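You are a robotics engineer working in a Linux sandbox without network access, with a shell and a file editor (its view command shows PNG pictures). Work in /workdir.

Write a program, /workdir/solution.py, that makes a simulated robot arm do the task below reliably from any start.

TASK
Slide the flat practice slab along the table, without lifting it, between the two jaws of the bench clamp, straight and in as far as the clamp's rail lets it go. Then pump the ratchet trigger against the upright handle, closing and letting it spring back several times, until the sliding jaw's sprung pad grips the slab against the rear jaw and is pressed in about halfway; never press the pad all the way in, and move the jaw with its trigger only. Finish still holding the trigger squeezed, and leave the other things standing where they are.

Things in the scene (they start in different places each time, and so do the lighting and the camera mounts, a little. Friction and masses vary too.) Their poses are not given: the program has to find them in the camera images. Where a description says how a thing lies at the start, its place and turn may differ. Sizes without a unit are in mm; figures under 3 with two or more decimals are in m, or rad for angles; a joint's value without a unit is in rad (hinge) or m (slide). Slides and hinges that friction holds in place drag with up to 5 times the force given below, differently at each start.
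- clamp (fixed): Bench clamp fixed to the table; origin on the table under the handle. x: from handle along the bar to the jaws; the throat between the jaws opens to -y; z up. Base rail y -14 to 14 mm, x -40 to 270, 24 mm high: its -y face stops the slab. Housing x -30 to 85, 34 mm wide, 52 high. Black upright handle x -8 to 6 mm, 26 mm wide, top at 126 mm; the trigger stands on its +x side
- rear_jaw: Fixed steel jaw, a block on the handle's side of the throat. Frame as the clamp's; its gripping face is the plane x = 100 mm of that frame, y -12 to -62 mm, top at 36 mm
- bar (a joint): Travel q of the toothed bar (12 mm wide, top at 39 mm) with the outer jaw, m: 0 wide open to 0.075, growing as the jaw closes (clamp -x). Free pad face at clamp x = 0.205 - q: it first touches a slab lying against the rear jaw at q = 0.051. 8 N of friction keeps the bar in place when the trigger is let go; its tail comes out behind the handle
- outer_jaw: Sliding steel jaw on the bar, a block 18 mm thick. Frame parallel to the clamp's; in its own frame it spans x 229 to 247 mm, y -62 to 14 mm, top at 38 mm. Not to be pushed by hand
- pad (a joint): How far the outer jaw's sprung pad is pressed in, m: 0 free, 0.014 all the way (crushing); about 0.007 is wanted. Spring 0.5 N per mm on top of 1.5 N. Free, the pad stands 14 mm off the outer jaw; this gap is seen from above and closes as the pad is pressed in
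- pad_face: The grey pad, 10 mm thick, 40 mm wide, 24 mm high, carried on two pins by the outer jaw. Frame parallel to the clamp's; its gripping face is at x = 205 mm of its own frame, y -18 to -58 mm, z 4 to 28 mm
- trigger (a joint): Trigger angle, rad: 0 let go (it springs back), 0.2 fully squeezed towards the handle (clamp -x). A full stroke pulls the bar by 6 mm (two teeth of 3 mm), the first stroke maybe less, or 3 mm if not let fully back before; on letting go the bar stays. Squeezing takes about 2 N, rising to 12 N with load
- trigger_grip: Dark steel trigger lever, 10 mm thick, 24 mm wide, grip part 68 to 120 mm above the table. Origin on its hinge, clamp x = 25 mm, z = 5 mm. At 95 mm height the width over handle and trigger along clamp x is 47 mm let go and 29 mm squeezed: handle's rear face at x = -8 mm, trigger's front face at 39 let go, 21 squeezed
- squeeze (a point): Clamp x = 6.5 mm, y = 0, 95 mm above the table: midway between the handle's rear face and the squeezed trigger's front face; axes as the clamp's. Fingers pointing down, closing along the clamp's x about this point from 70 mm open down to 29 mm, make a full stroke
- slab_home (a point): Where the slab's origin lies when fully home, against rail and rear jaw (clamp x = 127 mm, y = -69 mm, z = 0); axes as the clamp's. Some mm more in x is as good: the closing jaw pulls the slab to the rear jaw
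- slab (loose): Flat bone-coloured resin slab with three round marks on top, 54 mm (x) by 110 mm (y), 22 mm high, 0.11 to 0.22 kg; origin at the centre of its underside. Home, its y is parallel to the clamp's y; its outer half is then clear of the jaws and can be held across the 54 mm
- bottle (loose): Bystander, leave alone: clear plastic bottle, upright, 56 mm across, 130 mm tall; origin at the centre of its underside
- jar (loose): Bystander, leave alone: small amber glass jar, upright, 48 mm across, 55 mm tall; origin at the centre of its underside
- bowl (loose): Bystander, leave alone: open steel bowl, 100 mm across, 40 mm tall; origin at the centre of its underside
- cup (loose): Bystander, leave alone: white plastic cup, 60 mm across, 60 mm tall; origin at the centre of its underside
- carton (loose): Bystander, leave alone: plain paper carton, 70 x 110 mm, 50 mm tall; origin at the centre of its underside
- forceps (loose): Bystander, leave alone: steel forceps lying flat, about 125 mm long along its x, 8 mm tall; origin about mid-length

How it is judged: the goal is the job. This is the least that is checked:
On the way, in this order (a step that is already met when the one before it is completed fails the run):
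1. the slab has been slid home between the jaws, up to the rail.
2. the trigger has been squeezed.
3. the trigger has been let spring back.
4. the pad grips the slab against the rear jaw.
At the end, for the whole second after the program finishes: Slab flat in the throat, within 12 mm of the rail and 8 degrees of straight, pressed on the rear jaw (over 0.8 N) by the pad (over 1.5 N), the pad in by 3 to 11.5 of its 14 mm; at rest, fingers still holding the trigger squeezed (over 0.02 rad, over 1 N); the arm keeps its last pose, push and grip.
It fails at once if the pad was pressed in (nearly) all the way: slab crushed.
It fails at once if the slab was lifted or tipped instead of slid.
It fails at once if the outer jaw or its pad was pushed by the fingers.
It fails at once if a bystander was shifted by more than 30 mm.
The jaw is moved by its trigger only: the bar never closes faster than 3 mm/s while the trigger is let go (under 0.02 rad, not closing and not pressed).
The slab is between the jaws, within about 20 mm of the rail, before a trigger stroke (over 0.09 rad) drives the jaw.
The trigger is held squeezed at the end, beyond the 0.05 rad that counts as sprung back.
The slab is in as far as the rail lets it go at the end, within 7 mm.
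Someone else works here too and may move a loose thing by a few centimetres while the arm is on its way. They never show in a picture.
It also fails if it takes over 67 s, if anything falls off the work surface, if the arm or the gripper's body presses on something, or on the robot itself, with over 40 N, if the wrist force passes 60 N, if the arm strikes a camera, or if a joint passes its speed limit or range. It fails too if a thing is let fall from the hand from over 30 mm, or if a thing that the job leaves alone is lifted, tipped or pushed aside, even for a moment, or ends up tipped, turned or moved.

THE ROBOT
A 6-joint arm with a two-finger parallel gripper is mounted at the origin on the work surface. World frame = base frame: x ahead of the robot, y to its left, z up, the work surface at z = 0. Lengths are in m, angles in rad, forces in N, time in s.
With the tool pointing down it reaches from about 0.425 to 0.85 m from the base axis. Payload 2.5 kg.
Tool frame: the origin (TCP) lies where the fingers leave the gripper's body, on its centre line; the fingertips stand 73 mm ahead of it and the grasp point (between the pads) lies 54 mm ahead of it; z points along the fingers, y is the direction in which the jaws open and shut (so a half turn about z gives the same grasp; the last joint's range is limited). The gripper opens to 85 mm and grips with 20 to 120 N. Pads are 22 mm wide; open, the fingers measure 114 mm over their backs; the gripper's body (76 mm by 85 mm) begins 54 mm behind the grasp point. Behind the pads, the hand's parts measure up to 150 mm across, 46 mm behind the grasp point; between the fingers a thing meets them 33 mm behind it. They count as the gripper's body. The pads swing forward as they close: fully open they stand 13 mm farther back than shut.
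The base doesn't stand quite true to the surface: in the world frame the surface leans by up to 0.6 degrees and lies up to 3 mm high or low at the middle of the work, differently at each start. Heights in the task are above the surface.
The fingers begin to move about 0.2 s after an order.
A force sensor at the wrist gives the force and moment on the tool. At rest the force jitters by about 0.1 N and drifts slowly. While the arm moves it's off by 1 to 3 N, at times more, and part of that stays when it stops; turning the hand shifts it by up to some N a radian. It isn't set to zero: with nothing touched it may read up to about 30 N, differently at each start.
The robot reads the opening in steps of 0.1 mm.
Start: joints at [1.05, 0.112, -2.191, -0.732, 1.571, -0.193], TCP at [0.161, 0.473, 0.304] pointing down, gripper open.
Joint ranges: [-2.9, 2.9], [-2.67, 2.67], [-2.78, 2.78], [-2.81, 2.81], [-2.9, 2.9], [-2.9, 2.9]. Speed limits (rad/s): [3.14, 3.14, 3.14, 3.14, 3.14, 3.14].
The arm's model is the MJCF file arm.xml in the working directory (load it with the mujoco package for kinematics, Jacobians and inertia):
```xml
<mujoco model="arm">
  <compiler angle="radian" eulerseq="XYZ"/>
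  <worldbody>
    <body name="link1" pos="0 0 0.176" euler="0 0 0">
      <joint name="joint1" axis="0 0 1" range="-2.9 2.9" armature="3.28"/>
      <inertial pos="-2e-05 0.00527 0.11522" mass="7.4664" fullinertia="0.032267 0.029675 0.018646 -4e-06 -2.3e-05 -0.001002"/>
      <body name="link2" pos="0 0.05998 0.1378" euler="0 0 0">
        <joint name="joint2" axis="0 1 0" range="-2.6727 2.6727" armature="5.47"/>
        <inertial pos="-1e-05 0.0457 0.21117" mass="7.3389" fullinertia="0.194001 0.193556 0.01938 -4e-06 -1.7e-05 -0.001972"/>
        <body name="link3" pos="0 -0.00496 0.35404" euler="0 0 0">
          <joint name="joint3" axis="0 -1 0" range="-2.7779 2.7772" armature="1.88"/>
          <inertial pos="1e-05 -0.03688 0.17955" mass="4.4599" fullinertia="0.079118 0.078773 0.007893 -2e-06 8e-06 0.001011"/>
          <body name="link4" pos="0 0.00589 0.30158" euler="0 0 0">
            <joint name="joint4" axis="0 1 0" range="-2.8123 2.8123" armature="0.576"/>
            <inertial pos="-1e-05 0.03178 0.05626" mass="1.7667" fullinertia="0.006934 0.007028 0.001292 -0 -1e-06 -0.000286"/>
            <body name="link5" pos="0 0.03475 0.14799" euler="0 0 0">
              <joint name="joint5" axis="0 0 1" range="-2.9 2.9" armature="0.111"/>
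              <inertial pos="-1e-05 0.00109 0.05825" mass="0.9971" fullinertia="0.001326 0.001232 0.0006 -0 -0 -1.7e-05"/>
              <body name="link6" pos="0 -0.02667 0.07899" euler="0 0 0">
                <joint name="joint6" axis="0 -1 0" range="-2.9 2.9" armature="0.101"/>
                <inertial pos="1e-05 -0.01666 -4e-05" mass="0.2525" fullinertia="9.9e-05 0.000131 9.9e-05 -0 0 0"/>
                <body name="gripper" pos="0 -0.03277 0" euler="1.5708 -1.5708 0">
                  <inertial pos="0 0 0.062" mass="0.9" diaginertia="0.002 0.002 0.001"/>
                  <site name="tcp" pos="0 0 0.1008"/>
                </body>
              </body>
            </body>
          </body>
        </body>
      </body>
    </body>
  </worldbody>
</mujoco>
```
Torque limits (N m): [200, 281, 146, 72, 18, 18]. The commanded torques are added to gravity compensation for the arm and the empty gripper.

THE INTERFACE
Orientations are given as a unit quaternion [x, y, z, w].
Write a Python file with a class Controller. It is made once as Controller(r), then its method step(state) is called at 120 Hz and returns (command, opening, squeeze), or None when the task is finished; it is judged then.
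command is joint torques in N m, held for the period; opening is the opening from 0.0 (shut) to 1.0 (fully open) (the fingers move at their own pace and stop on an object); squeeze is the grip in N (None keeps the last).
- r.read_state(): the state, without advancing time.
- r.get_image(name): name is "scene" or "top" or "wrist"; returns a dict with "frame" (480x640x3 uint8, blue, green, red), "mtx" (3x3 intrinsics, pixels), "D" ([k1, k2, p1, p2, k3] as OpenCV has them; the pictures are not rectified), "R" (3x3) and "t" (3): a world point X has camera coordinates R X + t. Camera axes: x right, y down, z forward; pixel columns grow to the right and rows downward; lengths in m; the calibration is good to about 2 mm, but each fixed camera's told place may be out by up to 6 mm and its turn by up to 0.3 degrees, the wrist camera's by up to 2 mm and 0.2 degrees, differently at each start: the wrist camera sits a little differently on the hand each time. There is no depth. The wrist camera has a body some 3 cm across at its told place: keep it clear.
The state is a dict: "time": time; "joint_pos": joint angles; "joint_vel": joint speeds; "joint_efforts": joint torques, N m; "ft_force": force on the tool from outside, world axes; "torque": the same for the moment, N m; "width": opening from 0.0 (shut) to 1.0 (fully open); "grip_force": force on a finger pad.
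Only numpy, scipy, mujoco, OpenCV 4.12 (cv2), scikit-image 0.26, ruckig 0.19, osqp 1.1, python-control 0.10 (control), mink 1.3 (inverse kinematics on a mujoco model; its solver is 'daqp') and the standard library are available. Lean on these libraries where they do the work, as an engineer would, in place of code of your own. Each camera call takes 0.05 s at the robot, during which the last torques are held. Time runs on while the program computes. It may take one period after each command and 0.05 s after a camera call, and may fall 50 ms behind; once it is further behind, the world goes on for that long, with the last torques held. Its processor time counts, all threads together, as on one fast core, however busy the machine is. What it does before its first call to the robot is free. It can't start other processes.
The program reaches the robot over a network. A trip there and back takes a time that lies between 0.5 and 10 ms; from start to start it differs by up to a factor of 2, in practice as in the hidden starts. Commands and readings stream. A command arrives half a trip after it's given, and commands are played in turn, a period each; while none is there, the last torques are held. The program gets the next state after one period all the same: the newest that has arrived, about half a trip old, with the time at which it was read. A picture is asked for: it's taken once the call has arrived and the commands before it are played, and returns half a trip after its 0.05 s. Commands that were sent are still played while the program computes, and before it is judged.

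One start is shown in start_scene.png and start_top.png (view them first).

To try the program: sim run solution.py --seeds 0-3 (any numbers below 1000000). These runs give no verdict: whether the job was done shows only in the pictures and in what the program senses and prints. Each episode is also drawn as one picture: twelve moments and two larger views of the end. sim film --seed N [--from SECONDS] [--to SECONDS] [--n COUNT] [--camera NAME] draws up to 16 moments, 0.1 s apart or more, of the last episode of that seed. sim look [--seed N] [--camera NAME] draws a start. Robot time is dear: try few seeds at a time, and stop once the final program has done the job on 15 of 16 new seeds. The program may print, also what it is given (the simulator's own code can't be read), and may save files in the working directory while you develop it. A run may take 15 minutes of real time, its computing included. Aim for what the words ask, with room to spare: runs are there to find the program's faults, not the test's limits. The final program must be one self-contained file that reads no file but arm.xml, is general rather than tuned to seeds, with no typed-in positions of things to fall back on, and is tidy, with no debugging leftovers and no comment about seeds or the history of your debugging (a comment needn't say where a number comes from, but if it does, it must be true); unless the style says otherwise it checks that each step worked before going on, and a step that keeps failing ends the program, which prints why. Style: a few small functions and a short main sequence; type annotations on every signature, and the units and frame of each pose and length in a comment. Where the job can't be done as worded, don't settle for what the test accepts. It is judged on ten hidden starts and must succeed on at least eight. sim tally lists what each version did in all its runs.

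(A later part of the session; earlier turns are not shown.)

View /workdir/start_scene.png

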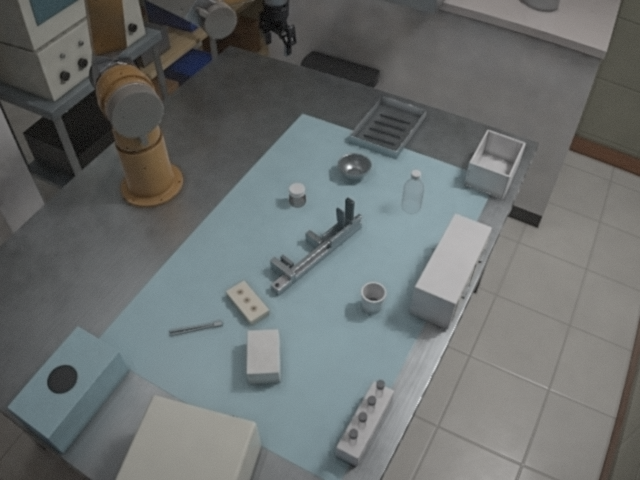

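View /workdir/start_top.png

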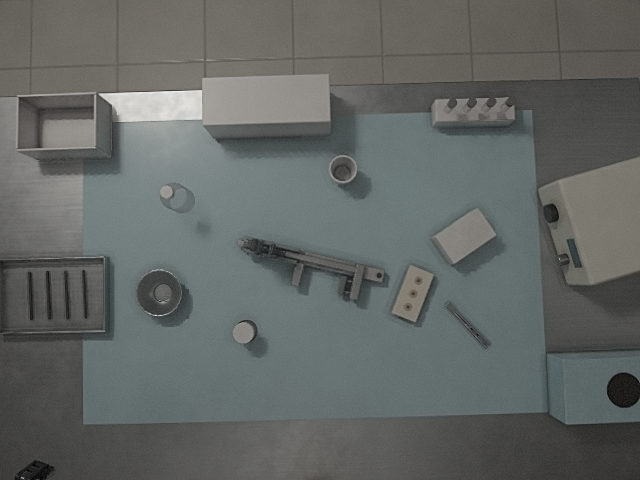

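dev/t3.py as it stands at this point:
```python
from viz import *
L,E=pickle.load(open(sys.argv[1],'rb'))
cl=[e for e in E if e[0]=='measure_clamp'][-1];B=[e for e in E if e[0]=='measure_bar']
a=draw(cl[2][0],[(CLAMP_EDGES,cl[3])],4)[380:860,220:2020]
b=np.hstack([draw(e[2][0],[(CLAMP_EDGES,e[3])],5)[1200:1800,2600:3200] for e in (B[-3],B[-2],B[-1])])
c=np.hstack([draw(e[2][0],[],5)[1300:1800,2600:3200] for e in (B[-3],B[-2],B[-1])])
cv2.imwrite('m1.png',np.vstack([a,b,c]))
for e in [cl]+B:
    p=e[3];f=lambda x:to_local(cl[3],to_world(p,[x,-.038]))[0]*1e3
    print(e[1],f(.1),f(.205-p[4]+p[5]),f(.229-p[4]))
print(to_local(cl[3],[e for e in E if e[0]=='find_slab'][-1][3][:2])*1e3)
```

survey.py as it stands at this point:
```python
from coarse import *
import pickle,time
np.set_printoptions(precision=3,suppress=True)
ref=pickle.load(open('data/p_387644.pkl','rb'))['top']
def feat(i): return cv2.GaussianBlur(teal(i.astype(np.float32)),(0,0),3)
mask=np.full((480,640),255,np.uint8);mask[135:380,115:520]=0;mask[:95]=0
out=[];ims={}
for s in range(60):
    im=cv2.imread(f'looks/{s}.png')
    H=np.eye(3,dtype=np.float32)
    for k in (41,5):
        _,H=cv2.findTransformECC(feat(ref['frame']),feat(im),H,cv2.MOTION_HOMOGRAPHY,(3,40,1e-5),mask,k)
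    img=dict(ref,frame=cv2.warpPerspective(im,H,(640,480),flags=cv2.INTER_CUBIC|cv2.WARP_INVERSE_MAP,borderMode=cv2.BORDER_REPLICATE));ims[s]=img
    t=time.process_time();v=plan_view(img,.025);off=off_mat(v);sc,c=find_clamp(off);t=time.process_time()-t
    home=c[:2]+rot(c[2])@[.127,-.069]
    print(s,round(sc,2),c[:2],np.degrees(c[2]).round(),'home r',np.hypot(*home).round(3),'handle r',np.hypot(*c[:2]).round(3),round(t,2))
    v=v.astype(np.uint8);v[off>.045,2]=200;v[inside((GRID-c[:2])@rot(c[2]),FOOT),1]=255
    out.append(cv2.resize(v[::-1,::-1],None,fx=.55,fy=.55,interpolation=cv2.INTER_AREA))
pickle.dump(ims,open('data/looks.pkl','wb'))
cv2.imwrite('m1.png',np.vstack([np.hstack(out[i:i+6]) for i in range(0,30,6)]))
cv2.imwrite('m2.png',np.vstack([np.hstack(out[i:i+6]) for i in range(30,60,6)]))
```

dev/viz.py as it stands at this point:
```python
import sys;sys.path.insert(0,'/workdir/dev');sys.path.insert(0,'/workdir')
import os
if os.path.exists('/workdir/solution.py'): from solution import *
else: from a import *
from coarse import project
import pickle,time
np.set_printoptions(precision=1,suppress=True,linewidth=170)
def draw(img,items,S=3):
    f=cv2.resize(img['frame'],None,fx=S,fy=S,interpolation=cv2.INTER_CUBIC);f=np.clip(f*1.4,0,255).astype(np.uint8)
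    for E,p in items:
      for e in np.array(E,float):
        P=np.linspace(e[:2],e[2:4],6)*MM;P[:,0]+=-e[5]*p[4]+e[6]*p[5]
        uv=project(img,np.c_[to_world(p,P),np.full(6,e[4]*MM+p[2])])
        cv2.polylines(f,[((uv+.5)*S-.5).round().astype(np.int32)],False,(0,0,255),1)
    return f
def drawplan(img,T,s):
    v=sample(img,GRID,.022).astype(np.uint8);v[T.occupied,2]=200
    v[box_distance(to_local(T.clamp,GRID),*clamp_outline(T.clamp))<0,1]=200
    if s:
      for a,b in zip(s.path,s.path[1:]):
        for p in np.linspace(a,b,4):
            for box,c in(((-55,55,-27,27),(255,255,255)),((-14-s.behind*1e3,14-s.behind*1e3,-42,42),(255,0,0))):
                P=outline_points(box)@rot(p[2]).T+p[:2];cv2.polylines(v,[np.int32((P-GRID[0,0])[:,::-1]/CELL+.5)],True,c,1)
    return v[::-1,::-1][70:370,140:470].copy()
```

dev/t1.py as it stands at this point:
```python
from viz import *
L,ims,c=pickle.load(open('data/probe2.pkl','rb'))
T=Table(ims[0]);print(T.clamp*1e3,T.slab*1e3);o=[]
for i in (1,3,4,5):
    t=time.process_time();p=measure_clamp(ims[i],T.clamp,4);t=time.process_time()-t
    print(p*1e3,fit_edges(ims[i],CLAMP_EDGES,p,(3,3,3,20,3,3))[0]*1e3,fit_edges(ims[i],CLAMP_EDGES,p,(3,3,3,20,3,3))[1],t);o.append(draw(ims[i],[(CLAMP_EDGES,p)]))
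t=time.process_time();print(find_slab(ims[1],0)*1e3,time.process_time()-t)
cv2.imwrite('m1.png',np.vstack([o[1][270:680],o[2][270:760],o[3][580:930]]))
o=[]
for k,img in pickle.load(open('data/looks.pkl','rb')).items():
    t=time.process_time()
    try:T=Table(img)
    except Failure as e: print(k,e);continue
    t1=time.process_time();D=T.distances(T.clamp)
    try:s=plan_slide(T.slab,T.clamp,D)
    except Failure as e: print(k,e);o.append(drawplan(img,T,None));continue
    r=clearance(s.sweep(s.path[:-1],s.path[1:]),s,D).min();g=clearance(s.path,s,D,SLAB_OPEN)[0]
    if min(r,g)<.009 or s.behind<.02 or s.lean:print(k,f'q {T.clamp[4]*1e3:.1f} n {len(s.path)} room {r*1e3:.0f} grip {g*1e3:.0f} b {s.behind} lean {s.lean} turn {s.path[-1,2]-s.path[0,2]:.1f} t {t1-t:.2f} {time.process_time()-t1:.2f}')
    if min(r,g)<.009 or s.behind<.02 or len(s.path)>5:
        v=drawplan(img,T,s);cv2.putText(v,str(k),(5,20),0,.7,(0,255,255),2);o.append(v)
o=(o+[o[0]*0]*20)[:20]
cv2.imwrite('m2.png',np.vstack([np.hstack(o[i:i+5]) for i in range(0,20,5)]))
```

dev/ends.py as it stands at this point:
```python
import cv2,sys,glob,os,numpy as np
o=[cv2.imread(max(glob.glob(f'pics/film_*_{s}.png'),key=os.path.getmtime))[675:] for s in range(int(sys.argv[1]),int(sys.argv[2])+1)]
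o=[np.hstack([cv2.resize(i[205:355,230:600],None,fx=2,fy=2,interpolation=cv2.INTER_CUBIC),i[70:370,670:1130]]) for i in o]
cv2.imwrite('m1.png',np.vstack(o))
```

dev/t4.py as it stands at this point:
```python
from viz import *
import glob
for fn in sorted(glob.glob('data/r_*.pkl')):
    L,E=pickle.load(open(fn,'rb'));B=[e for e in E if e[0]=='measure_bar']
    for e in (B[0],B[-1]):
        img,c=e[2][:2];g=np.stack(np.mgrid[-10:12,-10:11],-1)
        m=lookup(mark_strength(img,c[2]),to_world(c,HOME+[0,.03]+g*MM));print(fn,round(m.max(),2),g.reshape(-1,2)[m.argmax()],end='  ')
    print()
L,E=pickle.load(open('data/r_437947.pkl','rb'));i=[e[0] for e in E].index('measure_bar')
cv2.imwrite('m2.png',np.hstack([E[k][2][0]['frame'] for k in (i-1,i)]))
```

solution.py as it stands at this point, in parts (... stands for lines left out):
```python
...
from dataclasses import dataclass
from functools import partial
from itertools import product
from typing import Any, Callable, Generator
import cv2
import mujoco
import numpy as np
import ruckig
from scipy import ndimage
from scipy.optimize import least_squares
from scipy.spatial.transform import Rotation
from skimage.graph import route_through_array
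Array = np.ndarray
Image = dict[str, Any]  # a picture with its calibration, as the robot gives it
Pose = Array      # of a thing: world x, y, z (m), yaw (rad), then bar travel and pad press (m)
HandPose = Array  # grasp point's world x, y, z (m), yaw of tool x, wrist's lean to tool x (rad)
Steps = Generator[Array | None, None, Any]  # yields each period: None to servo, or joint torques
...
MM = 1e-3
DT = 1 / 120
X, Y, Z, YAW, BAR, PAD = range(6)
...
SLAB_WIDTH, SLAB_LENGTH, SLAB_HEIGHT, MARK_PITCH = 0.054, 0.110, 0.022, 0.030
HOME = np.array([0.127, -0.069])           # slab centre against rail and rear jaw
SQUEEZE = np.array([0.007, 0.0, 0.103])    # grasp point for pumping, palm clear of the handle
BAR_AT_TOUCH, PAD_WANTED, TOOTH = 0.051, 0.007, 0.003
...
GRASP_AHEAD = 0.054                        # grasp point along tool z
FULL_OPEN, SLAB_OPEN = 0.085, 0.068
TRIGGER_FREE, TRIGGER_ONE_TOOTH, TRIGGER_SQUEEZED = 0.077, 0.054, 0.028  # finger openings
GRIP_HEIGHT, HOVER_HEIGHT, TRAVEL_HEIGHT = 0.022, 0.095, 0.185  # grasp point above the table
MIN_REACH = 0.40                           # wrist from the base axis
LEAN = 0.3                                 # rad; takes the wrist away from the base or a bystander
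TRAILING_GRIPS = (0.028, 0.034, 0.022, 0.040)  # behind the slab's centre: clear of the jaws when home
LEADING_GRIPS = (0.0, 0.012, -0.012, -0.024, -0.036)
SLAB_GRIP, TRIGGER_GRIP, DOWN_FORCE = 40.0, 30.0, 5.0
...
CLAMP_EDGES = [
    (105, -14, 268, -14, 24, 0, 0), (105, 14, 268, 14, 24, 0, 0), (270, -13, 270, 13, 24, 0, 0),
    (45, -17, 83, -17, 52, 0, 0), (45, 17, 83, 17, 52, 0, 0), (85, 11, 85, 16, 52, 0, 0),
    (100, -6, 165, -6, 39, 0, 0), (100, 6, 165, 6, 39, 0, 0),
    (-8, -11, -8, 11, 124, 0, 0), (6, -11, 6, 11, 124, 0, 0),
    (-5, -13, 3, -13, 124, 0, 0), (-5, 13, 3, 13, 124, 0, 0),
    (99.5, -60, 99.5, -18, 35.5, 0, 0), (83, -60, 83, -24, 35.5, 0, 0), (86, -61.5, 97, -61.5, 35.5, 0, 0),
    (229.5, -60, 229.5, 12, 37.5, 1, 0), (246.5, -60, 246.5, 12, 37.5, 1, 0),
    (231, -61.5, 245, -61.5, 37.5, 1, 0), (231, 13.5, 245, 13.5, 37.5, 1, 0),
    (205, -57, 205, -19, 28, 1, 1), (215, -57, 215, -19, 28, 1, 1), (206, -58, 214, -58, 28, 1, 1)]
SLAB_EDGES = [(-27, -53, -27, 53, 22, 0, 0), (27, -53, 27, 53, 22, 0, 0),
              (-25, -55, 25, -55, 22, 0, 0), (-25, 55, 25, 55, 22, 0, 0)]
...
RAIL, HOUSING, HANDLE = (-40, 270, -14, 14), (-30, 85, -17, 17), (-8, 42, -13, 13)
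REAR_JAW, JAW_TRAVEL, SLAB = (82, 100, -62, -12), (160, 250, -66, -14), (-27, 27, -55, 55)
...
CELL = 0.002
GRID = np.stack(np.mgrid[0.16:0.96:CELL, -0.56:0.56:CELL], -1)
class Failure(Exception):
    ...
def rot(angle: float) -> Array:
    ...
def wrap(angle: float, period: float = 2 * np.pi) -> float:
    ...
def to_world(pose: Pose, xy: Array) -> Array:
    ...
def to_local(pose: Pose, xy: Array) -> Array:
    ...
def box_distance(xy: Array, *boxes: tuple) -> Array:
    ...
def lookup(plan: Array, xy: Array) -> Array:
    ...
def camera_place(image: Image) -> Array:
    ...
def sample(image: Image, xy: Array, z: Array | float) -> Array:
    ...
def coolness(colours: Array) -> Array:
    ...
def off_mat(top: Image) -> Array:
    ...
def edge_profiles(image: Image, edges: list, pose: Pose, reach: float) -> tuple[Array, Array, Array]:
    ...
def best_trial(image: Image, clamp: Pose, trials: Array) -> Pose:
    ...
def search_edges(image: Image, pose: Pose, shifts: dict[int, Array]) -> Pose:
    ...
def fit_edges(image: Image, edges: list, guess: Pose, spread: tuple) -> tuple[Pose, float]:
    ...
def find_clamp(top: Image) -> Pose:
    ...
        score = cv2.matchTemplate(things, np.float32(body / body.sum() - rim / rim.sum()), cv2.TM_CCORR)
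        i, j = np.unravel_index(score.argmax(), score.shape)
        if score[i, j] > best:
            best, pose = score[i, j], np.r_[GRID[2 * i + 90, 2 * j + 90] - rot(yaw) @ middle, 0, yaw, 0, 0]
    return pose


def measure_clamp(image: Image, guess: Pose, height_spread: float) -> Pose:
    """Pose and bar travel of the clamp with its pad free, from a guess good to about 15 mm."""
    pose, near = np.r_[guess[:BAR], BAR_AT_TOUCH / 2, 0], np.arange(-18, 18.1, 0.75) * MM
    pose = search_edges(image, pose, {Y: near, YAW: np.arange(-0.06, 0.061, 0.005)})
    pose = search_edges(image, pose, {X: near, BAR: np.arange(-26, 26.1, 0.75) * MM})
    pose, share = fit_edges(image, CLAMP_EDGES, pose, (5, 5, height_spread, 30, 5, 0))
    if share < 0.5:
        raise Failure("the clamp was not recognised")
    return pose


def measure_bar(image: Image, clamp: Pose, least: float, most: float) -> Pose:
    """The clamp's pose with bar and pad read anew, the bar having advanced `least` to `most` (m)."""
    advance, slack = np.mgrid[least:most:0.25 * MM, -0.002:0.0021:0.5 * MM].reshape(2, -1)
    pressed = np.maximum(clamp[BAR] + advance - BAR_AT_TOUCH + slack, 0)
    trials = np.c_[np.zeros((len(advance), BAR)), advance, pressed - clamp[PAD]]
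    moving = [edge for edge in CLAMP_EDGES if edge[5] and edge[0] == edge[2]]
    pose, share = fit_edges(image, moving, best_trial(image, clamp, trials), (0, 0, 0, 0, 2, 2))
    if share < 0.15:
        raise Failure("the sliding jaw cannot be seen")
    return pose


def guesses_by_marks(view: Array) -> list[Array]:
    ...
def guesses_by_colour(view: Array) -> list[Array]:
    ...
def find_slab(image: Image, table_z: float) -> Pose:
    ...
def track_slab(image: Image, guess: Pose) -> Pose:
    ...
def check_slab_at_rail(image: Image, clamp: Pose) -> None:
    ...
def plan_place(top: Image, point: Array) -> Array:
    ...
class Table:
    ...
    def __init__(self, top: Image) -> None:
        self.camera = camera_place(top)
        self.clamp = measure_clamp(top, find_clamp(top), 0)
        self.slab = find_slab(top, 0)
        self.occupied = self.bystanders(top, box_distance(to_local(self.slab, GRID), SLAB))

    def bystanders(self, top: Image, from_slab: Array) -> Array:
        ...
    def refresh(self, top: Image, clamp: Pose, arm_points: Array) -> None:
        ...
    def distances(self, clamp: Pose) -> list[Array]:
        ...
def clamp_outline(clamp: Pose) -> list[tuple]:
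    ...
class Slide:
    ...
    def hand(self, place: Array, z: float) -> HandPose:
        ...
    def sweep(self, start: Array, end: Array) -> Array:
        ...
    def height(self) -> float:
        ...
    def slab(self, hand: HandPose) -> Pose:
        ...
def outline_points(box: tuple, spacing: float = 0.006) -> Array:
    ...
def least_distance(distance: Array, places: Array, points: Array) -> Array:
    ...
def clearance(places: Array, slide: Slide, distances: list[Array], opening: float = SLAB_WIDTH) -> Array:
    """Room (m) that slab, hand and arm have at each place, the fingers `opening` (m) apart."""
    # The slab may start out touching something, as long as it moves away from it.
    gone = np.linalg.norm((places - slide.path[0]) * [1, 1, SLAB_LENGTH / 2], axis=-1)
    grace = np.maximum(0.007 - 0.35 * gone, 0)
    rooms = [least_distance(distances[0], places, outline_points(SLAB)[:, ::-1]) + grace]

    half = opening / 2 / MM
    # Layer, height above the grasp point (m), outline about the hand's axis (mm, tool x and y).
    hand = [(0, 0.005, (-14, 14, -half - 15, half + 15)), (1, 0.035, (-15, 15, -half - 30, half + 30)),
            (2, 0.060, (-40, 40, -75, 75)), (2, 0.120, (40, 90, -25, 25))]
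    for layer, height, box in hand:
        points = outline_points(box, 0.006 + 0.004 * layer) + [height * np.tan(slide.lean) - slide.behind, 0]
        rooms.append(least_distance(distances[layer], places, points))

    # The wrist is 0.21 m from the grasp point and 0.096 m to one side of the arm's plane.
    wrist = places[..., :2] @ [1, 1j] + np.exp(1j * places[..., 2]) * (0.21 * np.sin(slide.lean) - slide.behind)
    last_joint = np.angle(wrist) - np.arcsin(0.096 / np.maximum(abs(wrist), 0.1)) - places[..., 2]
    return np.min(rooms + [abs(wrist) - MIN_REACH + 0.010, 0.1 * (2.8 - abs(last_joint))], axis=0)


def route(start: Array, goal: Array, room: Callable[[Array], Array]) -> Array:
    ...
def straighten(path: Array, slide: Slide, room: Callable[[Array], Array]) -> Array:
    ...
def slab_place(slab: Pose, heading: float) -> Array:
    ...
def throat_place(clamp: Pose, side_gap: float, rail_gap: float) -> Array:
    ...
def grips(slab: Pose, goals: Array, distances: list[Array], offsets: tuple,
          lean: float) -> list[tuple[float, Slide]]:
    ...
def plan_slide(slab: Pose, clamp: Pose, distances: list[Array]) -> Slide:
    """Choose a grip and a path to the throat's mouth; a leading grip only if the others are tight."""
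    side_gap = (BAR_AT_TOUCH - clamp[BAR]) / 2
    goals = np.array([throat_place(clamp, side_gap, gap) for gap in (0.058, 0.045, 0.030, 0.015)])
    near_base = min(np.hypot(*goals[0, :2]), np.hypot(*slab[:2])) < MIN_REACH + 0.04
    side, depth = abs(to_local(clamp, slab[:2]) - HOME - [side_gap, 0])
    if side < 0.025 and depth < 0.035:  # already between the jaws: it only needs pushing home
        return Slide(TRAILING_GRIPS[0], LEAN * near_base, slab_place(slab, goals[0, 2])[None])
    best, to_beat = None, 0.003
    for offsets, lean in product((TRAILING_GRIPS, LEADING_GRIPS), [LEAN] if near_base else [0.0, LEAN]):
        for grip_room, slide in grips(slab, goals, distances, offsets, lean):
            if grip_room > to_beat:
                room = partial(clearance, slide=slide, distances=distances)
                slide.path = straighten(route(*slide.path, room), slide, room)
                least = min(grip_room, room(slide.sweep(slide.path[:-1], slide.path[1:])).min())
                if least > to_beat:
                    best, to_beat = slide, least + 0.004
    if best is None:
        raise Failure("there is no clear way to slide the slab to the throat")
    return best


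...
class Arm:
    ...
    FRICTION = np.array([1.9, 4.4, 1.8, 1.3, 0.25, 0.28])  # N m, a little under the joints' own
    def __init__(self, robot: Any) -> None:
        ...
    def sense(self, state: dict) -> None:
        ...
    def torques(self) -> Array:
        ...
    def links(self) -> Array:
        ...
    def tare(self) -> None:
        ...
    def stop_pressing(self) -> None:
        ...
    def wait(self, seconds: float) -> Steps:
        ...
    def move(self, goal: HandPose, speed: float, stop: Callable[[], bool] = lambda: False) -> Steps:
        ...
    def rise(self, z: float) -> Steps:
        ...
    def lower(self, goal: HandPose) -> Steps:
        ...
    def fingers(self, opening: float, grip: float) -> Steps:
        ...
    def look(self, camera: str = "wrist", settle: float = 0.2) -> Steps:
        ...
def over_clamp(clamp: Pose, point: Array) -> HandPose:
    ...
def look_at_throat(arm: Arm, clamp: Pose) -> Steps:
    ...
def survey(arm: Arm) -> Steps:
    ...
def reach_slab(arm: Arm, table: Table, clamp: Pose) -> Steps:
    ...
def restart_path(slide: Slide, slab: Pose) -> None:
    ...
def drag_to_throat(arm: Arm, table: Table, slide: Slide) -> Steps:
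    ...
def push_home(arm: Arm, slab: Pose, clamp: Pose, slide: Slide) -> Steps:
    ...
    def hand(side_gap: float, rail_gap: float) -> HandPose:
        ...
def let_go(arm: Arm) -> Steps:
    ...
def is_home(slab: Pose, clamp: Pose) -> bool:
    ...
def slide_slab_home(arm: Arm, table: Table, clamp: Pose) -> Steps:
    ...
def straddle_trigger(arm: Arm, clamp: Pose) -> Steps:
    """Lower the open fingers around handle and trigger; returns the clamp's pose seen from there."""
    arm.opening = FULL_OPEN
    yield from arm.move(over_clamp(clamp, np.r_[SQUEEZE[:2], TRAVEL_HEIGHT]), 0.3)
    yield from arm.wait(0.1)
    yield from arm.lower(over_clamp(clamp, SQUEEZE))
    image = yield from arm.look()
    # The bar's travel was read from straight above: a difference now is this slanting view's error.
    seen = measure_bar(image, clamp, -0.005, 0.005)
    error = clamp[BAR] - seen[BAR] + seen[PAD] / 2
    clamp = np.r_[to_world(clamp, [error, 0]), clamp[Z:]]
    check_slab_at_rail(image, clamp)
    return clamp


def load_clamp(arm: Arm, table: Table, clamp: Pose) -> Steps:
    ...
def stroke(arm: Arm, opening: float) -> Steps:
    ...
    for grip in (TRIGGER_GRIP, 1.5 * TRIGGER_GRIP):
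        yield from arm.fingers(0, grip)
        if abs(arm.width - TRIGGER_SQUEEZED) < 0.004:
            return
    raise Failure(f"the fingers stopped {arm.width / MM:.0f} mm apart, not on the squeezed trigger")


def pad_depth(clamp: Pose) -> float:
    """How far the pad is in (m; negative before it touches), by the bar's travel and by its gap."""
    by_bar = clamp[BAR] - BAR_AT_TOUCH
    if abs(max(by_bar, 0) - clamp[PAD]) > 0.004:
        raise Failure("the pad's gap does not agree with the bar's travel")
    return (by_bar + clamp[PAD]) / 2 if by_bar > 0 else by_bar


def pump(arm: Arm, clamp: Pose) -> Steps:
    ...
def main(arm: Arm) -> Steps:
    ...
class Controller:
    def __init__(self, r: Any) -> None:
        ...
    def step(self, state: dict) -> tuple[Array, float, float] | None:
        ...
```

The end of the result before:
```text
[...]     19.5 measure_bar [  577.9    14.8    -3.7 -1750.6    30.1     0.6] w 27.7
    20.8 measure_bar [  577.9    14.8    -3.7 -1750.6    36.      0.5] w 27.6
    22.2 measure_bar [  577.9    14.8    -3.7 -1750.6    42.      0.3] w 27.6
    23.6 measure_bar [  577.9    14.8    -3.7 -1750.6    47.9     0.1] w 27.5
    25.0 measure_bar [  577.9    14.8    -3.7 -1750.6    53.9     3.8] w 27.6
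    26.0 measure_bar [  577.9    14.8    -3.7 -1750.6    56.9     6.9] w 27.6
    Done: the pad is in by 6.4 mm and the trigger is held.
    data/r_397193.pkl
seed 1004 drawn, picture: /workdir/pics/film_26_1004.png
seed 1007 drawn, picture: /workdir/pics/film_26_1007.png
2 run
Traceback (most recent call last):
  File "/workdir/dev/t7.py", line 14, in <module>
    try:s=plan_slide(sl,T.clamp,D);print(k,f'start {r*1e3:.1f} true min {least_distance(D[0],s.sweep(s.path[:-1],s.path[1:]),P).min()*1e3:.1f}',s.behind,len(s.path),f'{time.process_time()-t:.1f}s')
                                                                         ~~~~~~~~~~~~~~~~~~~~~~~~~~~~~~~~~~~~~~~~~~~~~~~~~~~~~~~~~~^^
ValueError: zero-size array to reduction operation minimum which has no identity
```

```bash
cd /workdir; python - <<'E'
s=open('solution.py').read()
a="    if side < 0.025 and depth < 0.035:  # already between the jaws: it only needs pushing home\n"
assert a in s
s=s.replace(a,"    if side < 0.025 and depth < 0.035 and abs(wrap(slab[YAW] - clamp[YAW], np.pi)) < 0.15:\n        # Already between the jaws: it only needs pushing home.\n")
open('solution.py','w').write(s)
E
python dev/t3.py data/r_663039.pkl
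```

View /workdir/m1.png

```text
16.225 100.0 183.60994422069564 207.6099468262395
19.15 99.99999997592367 185.57090817602443 209.7441465600174
20.2167 102.04758064157573 177.67661517262815 202.2065403469897
21.575 102.04758074355703 171.68670459568318 196.11842017723262
22.925 102.04758086095184 165.5704328208535 190.10171830266293
24.2833 102.04758098225733 159.50247618136177 184.0963434221289
25.6333 102.04758100788025 157.22806852555 178.18600595899102
26.9917 102.04758105380026 157.14349563863237 170.6135228811466
[128.6 -69.7]
```

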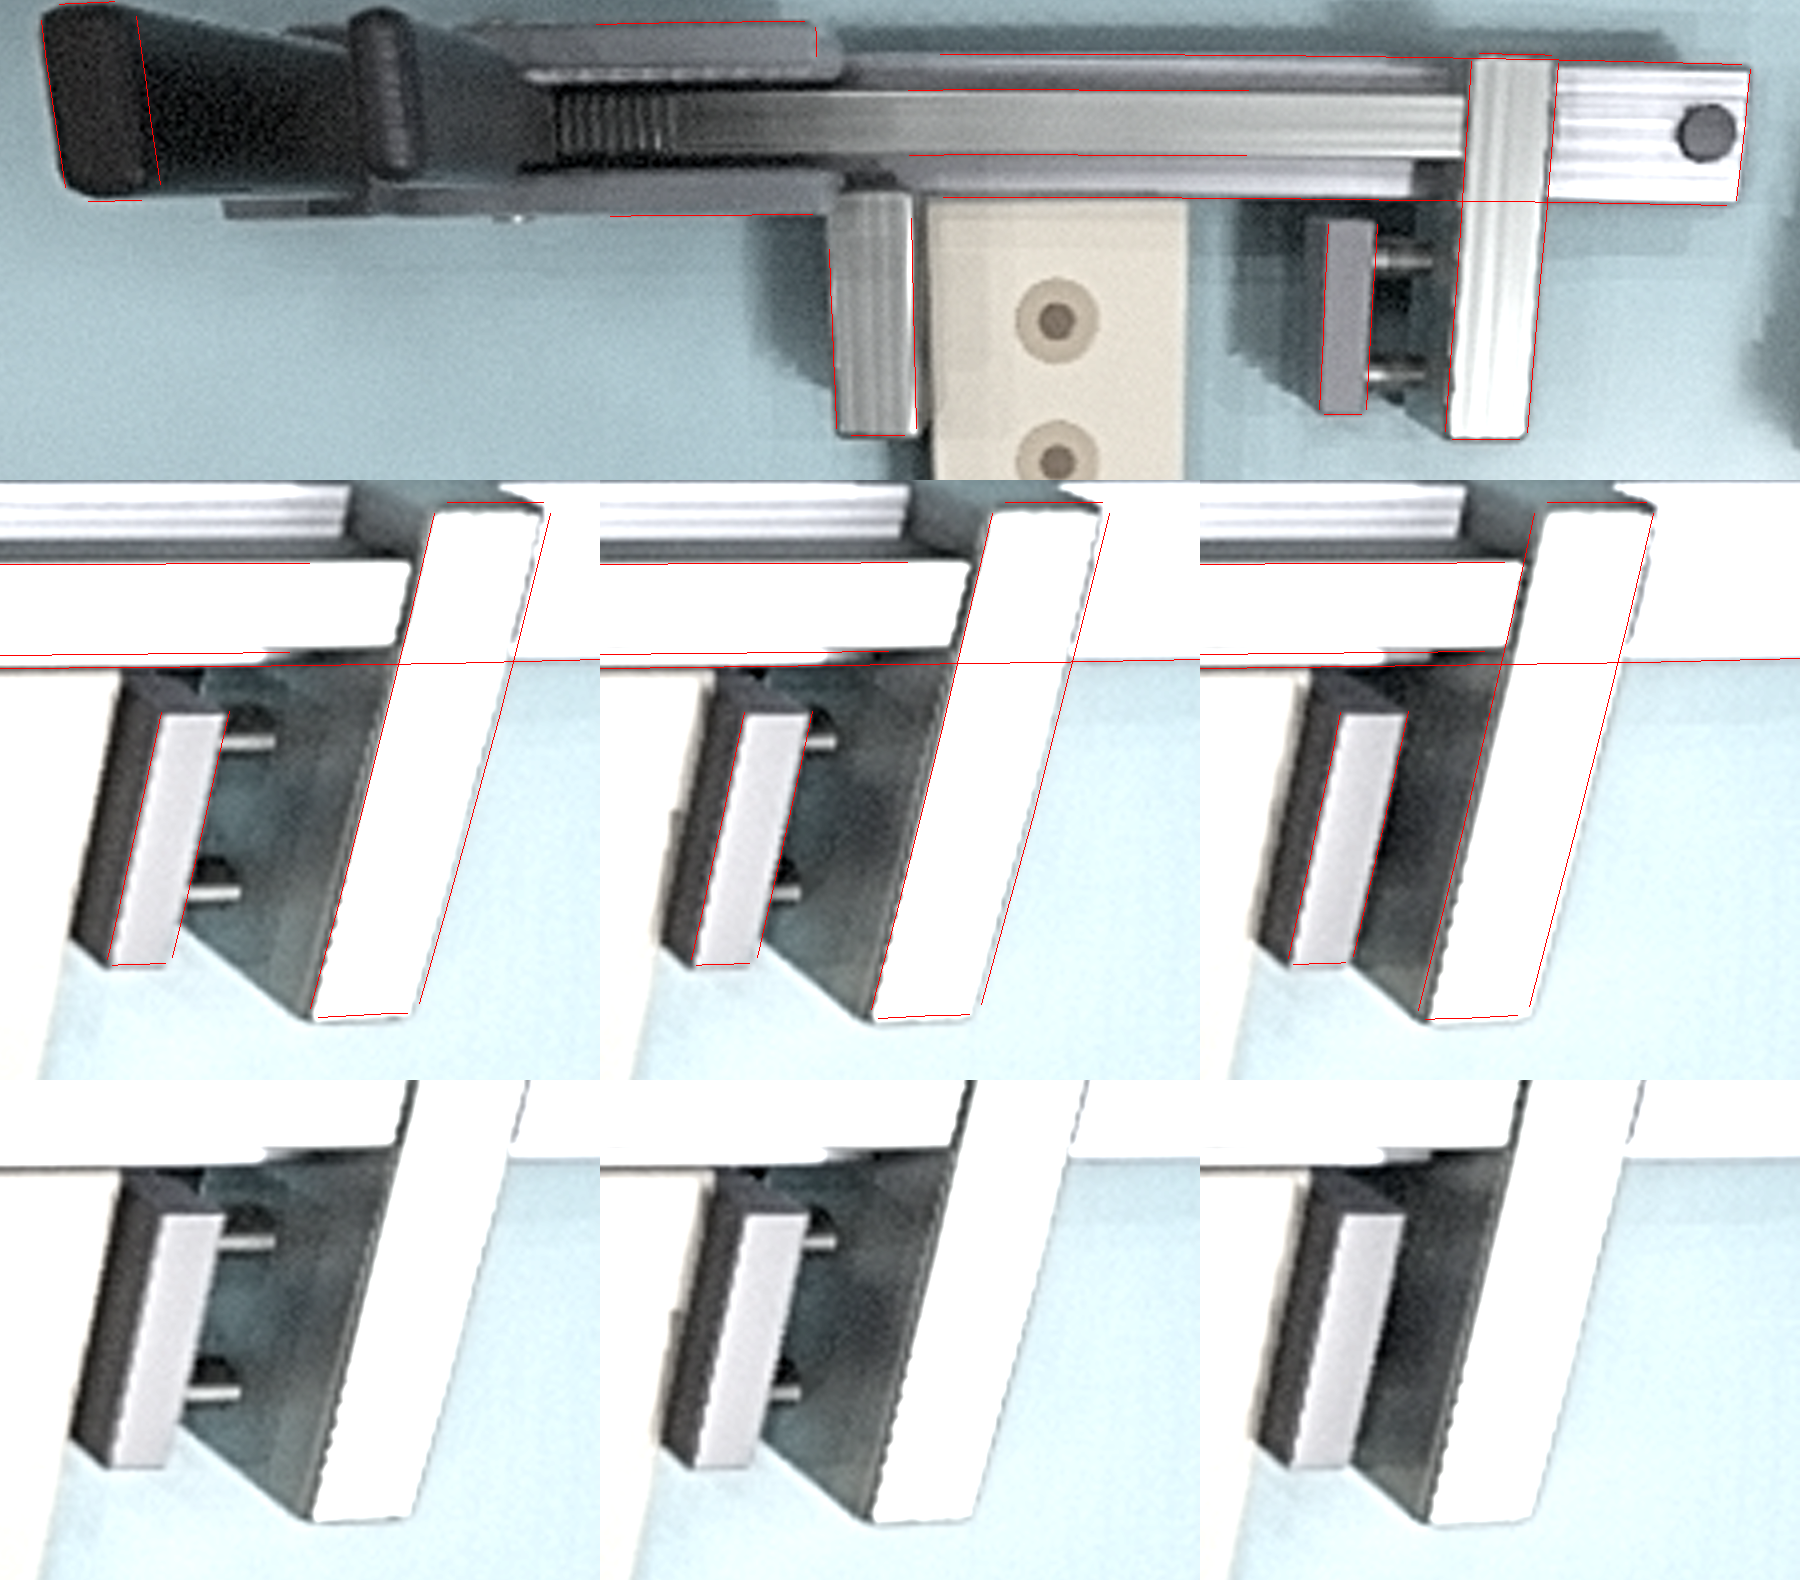

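```bash
cd /workdir; python - <<'E'
s=open('solution.py').read()
def F(a,b,new):
    global s
    i=s.index(a);j=s.index(b,i);s=s[:i]+new+s[j:]
F("def pad_depth","class Controller",'''def pad_depth(readings: list[Pose]) -> float:
    """How far the pad is in at the last reading of the clamp (m; negative before it touches).

    Light on the jaw's rounded edge offsets the gap, so it is taken against the free pad's readings.
    """
    last, near = readings[-1], BAR_AT_TOUCH - 0.002
    if last[BAR] < near:
        return last[BAR] - BAR_AT_TOUCH
    depth = last[PAD] - np.median([pose[PAD] for pose in readings[1:] if pose[BAR] < near] or [0])
    if abs(depth - (last[BAR] - BAR_AT_TOUCH)) > 0.004:
        raise Failure("the pad's gap does not agree with the bar's travel")
    return depth


def pump(arm: Arm, clamp: Pose) -> Steps:
    """Pump until the pad is within half a tooth of halfway; returns how far it is in (m)."""
    arm.on_handle = True
    readings, idle_strokes = [clamp], 0
    while (teeth := round((PAD_WANTED - pad_depth(readings)) / TOOTH)) > 0:
        yield from stroke(arm, TRIGGER_FREE if teeth > 1 else TRIGGER_ONE_TOOTH)
        image = yield from arm.look(settle=0.05)
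        readings.append(measure_bar(image, readings[-1], -0.002, 3 * TOOTH))
        idle_strokes += readings[-1][BAR] - readings[-2][BAR] < TOOTH / 3
        if idle_strokes > 1:
            raise Failure("the trigger does not drive the jaw")
    if teeth < -1:
        raise Failure("the pad went in too far")
    return pad_depth(readings)


def main(arm: Arm) -> Steps:
    table, clamp = yield from survey(arm)
    clamp = yield from load_clamp(arm, table, clamp)
    depth = yield from pump(arm, clamp)
    check_slab_at_rail((yield from arm.look()), clamp)
    yield from arm.wait(0.3)
    print(f"Done: the pad is in by {depth / MM:.1f} mm and the trigger is held.")


''')
s=s.replace('''    wrist = places[..., :2] @ [1, 1j] + np.exp(1j * places[..., 2]) * (0.21 * np.sin(slide.lean) - slide.behind)
''','''    ahead = 0.21 * np.sin(slide.lean) - slide.behind
    wrist = places[..., :2] @ [1, 1j] + ahead * np.exp(1j * places[..., 2])  # world x + iy, m
''')
open('solution.py','w').write(s)
E
cat > dev/t8.py <<'E'
from viz import *
import glob
for fn in sorted(glob.glob('data/r_*.pkl')):
    L,E=pickle.load(open(fn,'rb'))
    c=measure_clamp(*[e for e in E if e[0]=='measure_clamp'][-1][2]);B=[e for e in E if e[0]=='measure_bar']
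    seen=measure_bar(B[0][2][0],c,-.005,.005);R=[np.r_[to_world(c,[c[4]-seen[4]+seen[5]/2,0]),c[2:]]];d=[]
    for e in B[1:]:R.append(measure_bar(e[2][0],R[-1],-.002,.009));d.append(pad_depth(R)*1e3)
    print(fn,np.array(d))
E
python dev/t8.py; python dev/t1.py | tail -n +7 | grep -v ' q '; python -m pyflakes solution.py 2>&1 | head -3; sim run solution.py --seeds 2000-2005 | grep -v drawn; sim tally | tail -1; python dev/ends.py 2000 2005
```

View /workdir/m1.png

```text
data/r_14061.pkl [-11.8  -5.7   1.    6.9]
data/r_248867.pkl [-11.3  -5.9   0.1   6.6]
data/r_251913.pkl [-13.1  -6.9   0.6   6.6]
data/r_382018.pkl [-26.7 -20.8 -14.8  -8.9  -2.8   3.7   6.8]
data/r_387644.pkl [-17.8 -12.   -5.9   0.8   6.8]
data/r_397193.pkl [-20.9 -15.   -9.   -3.1   3.4   6.5]
data/r_437947.pkl []
data/r_515226.pkl [-18.2 -12.2  -6.3   0.6   6.4]
data/r_582748.pkl [-18.3 -13.4  -7.4   0.7   6.8]
data/r_663039.pkl [-22.2 -16.1 -10.1  -4.    3.6  11.1]
28 there is no clear way to slide the slab to the throat
40 there is no clear way to slide the slab to the throat
seed 2000: ran (27.2 s, 0.78 s of it while the program computed)
  peaks (forces smoothed over 0.04 s; joint_speed as a share of its limit): {'wrist_N': 34.32, 'joint_speed': 0.53}; upsets: ['slab was moved 18 mm at 2.4 s']
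  printed:
    Done: the pad is in by 6.7 mm and the trigger is held.
seed 2001: ran (29.37 s, 0.68 s of it while the program computed)
  peaks (forces smoothed over 0.04 s; joint_speed as a share of its limit): {'wrist_N': 35.83, 'joint_speed': 0.54}
  printed:
    Done: the pad is in by 9.5 mm and the trigger is held.
seed 2002: ran (39.16 s, 2.66 s of it while the program computed)
  peaks (forces smoothed over 0.04 s; joint_speed as a share of its limit): {'wrist_N': 20.19, 'joint_speed': 0.48}
  printed:
    Trying again: the fingers met something on the way down.
    Trying again: the fingers met something on the way down.
    Trying again: the fingers met something on the way down.
    Stopped: the fingers met something on the way down.
seed 2003: ran (28.57 s, 0.77 s of it while the program computed)
  peaks (forces smoothed over 0.04 s; joint_speed as a share of its limit): {'wrist_N': 36.54, 'joint_speed': 0.52}
  printed:
    Done: the pad is in by 6.3 mm and the trigger is held.
seed 2004: ran (29.72 s, 0.72 s of it while the program computed)
  peaks (forces smoothed over 0.04 s; joint_speed as a share of its limit): {'wrist_N': 32.78, 'joint_speed': 0.57}; upsets: ['slab was moved 35 mm at 2.4 s']
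  printed:
    Done: the pad is in by 6.7 mm and the trigger is held.
seed 2005: ran (29.79 s, 0.57 s of it while the program computed)
  peaks (forces smoothed over 0.04 s; joint_speed as a share of its limit): {'wrist_N': 35.41, 'joint_speed': 0.52}; upsets: ['slab was moved 27 mm at 1.4 s']
  printed:
    Done: the pad is in by 8.4 mm and the trigger is held.
6 run
version 10, solution.py as it stands: 6 runs, on seeds 2000-2005; peak wrist force 36 N, highest fall 0 mm, largest shift of a thing to be left alone 5 mm
```

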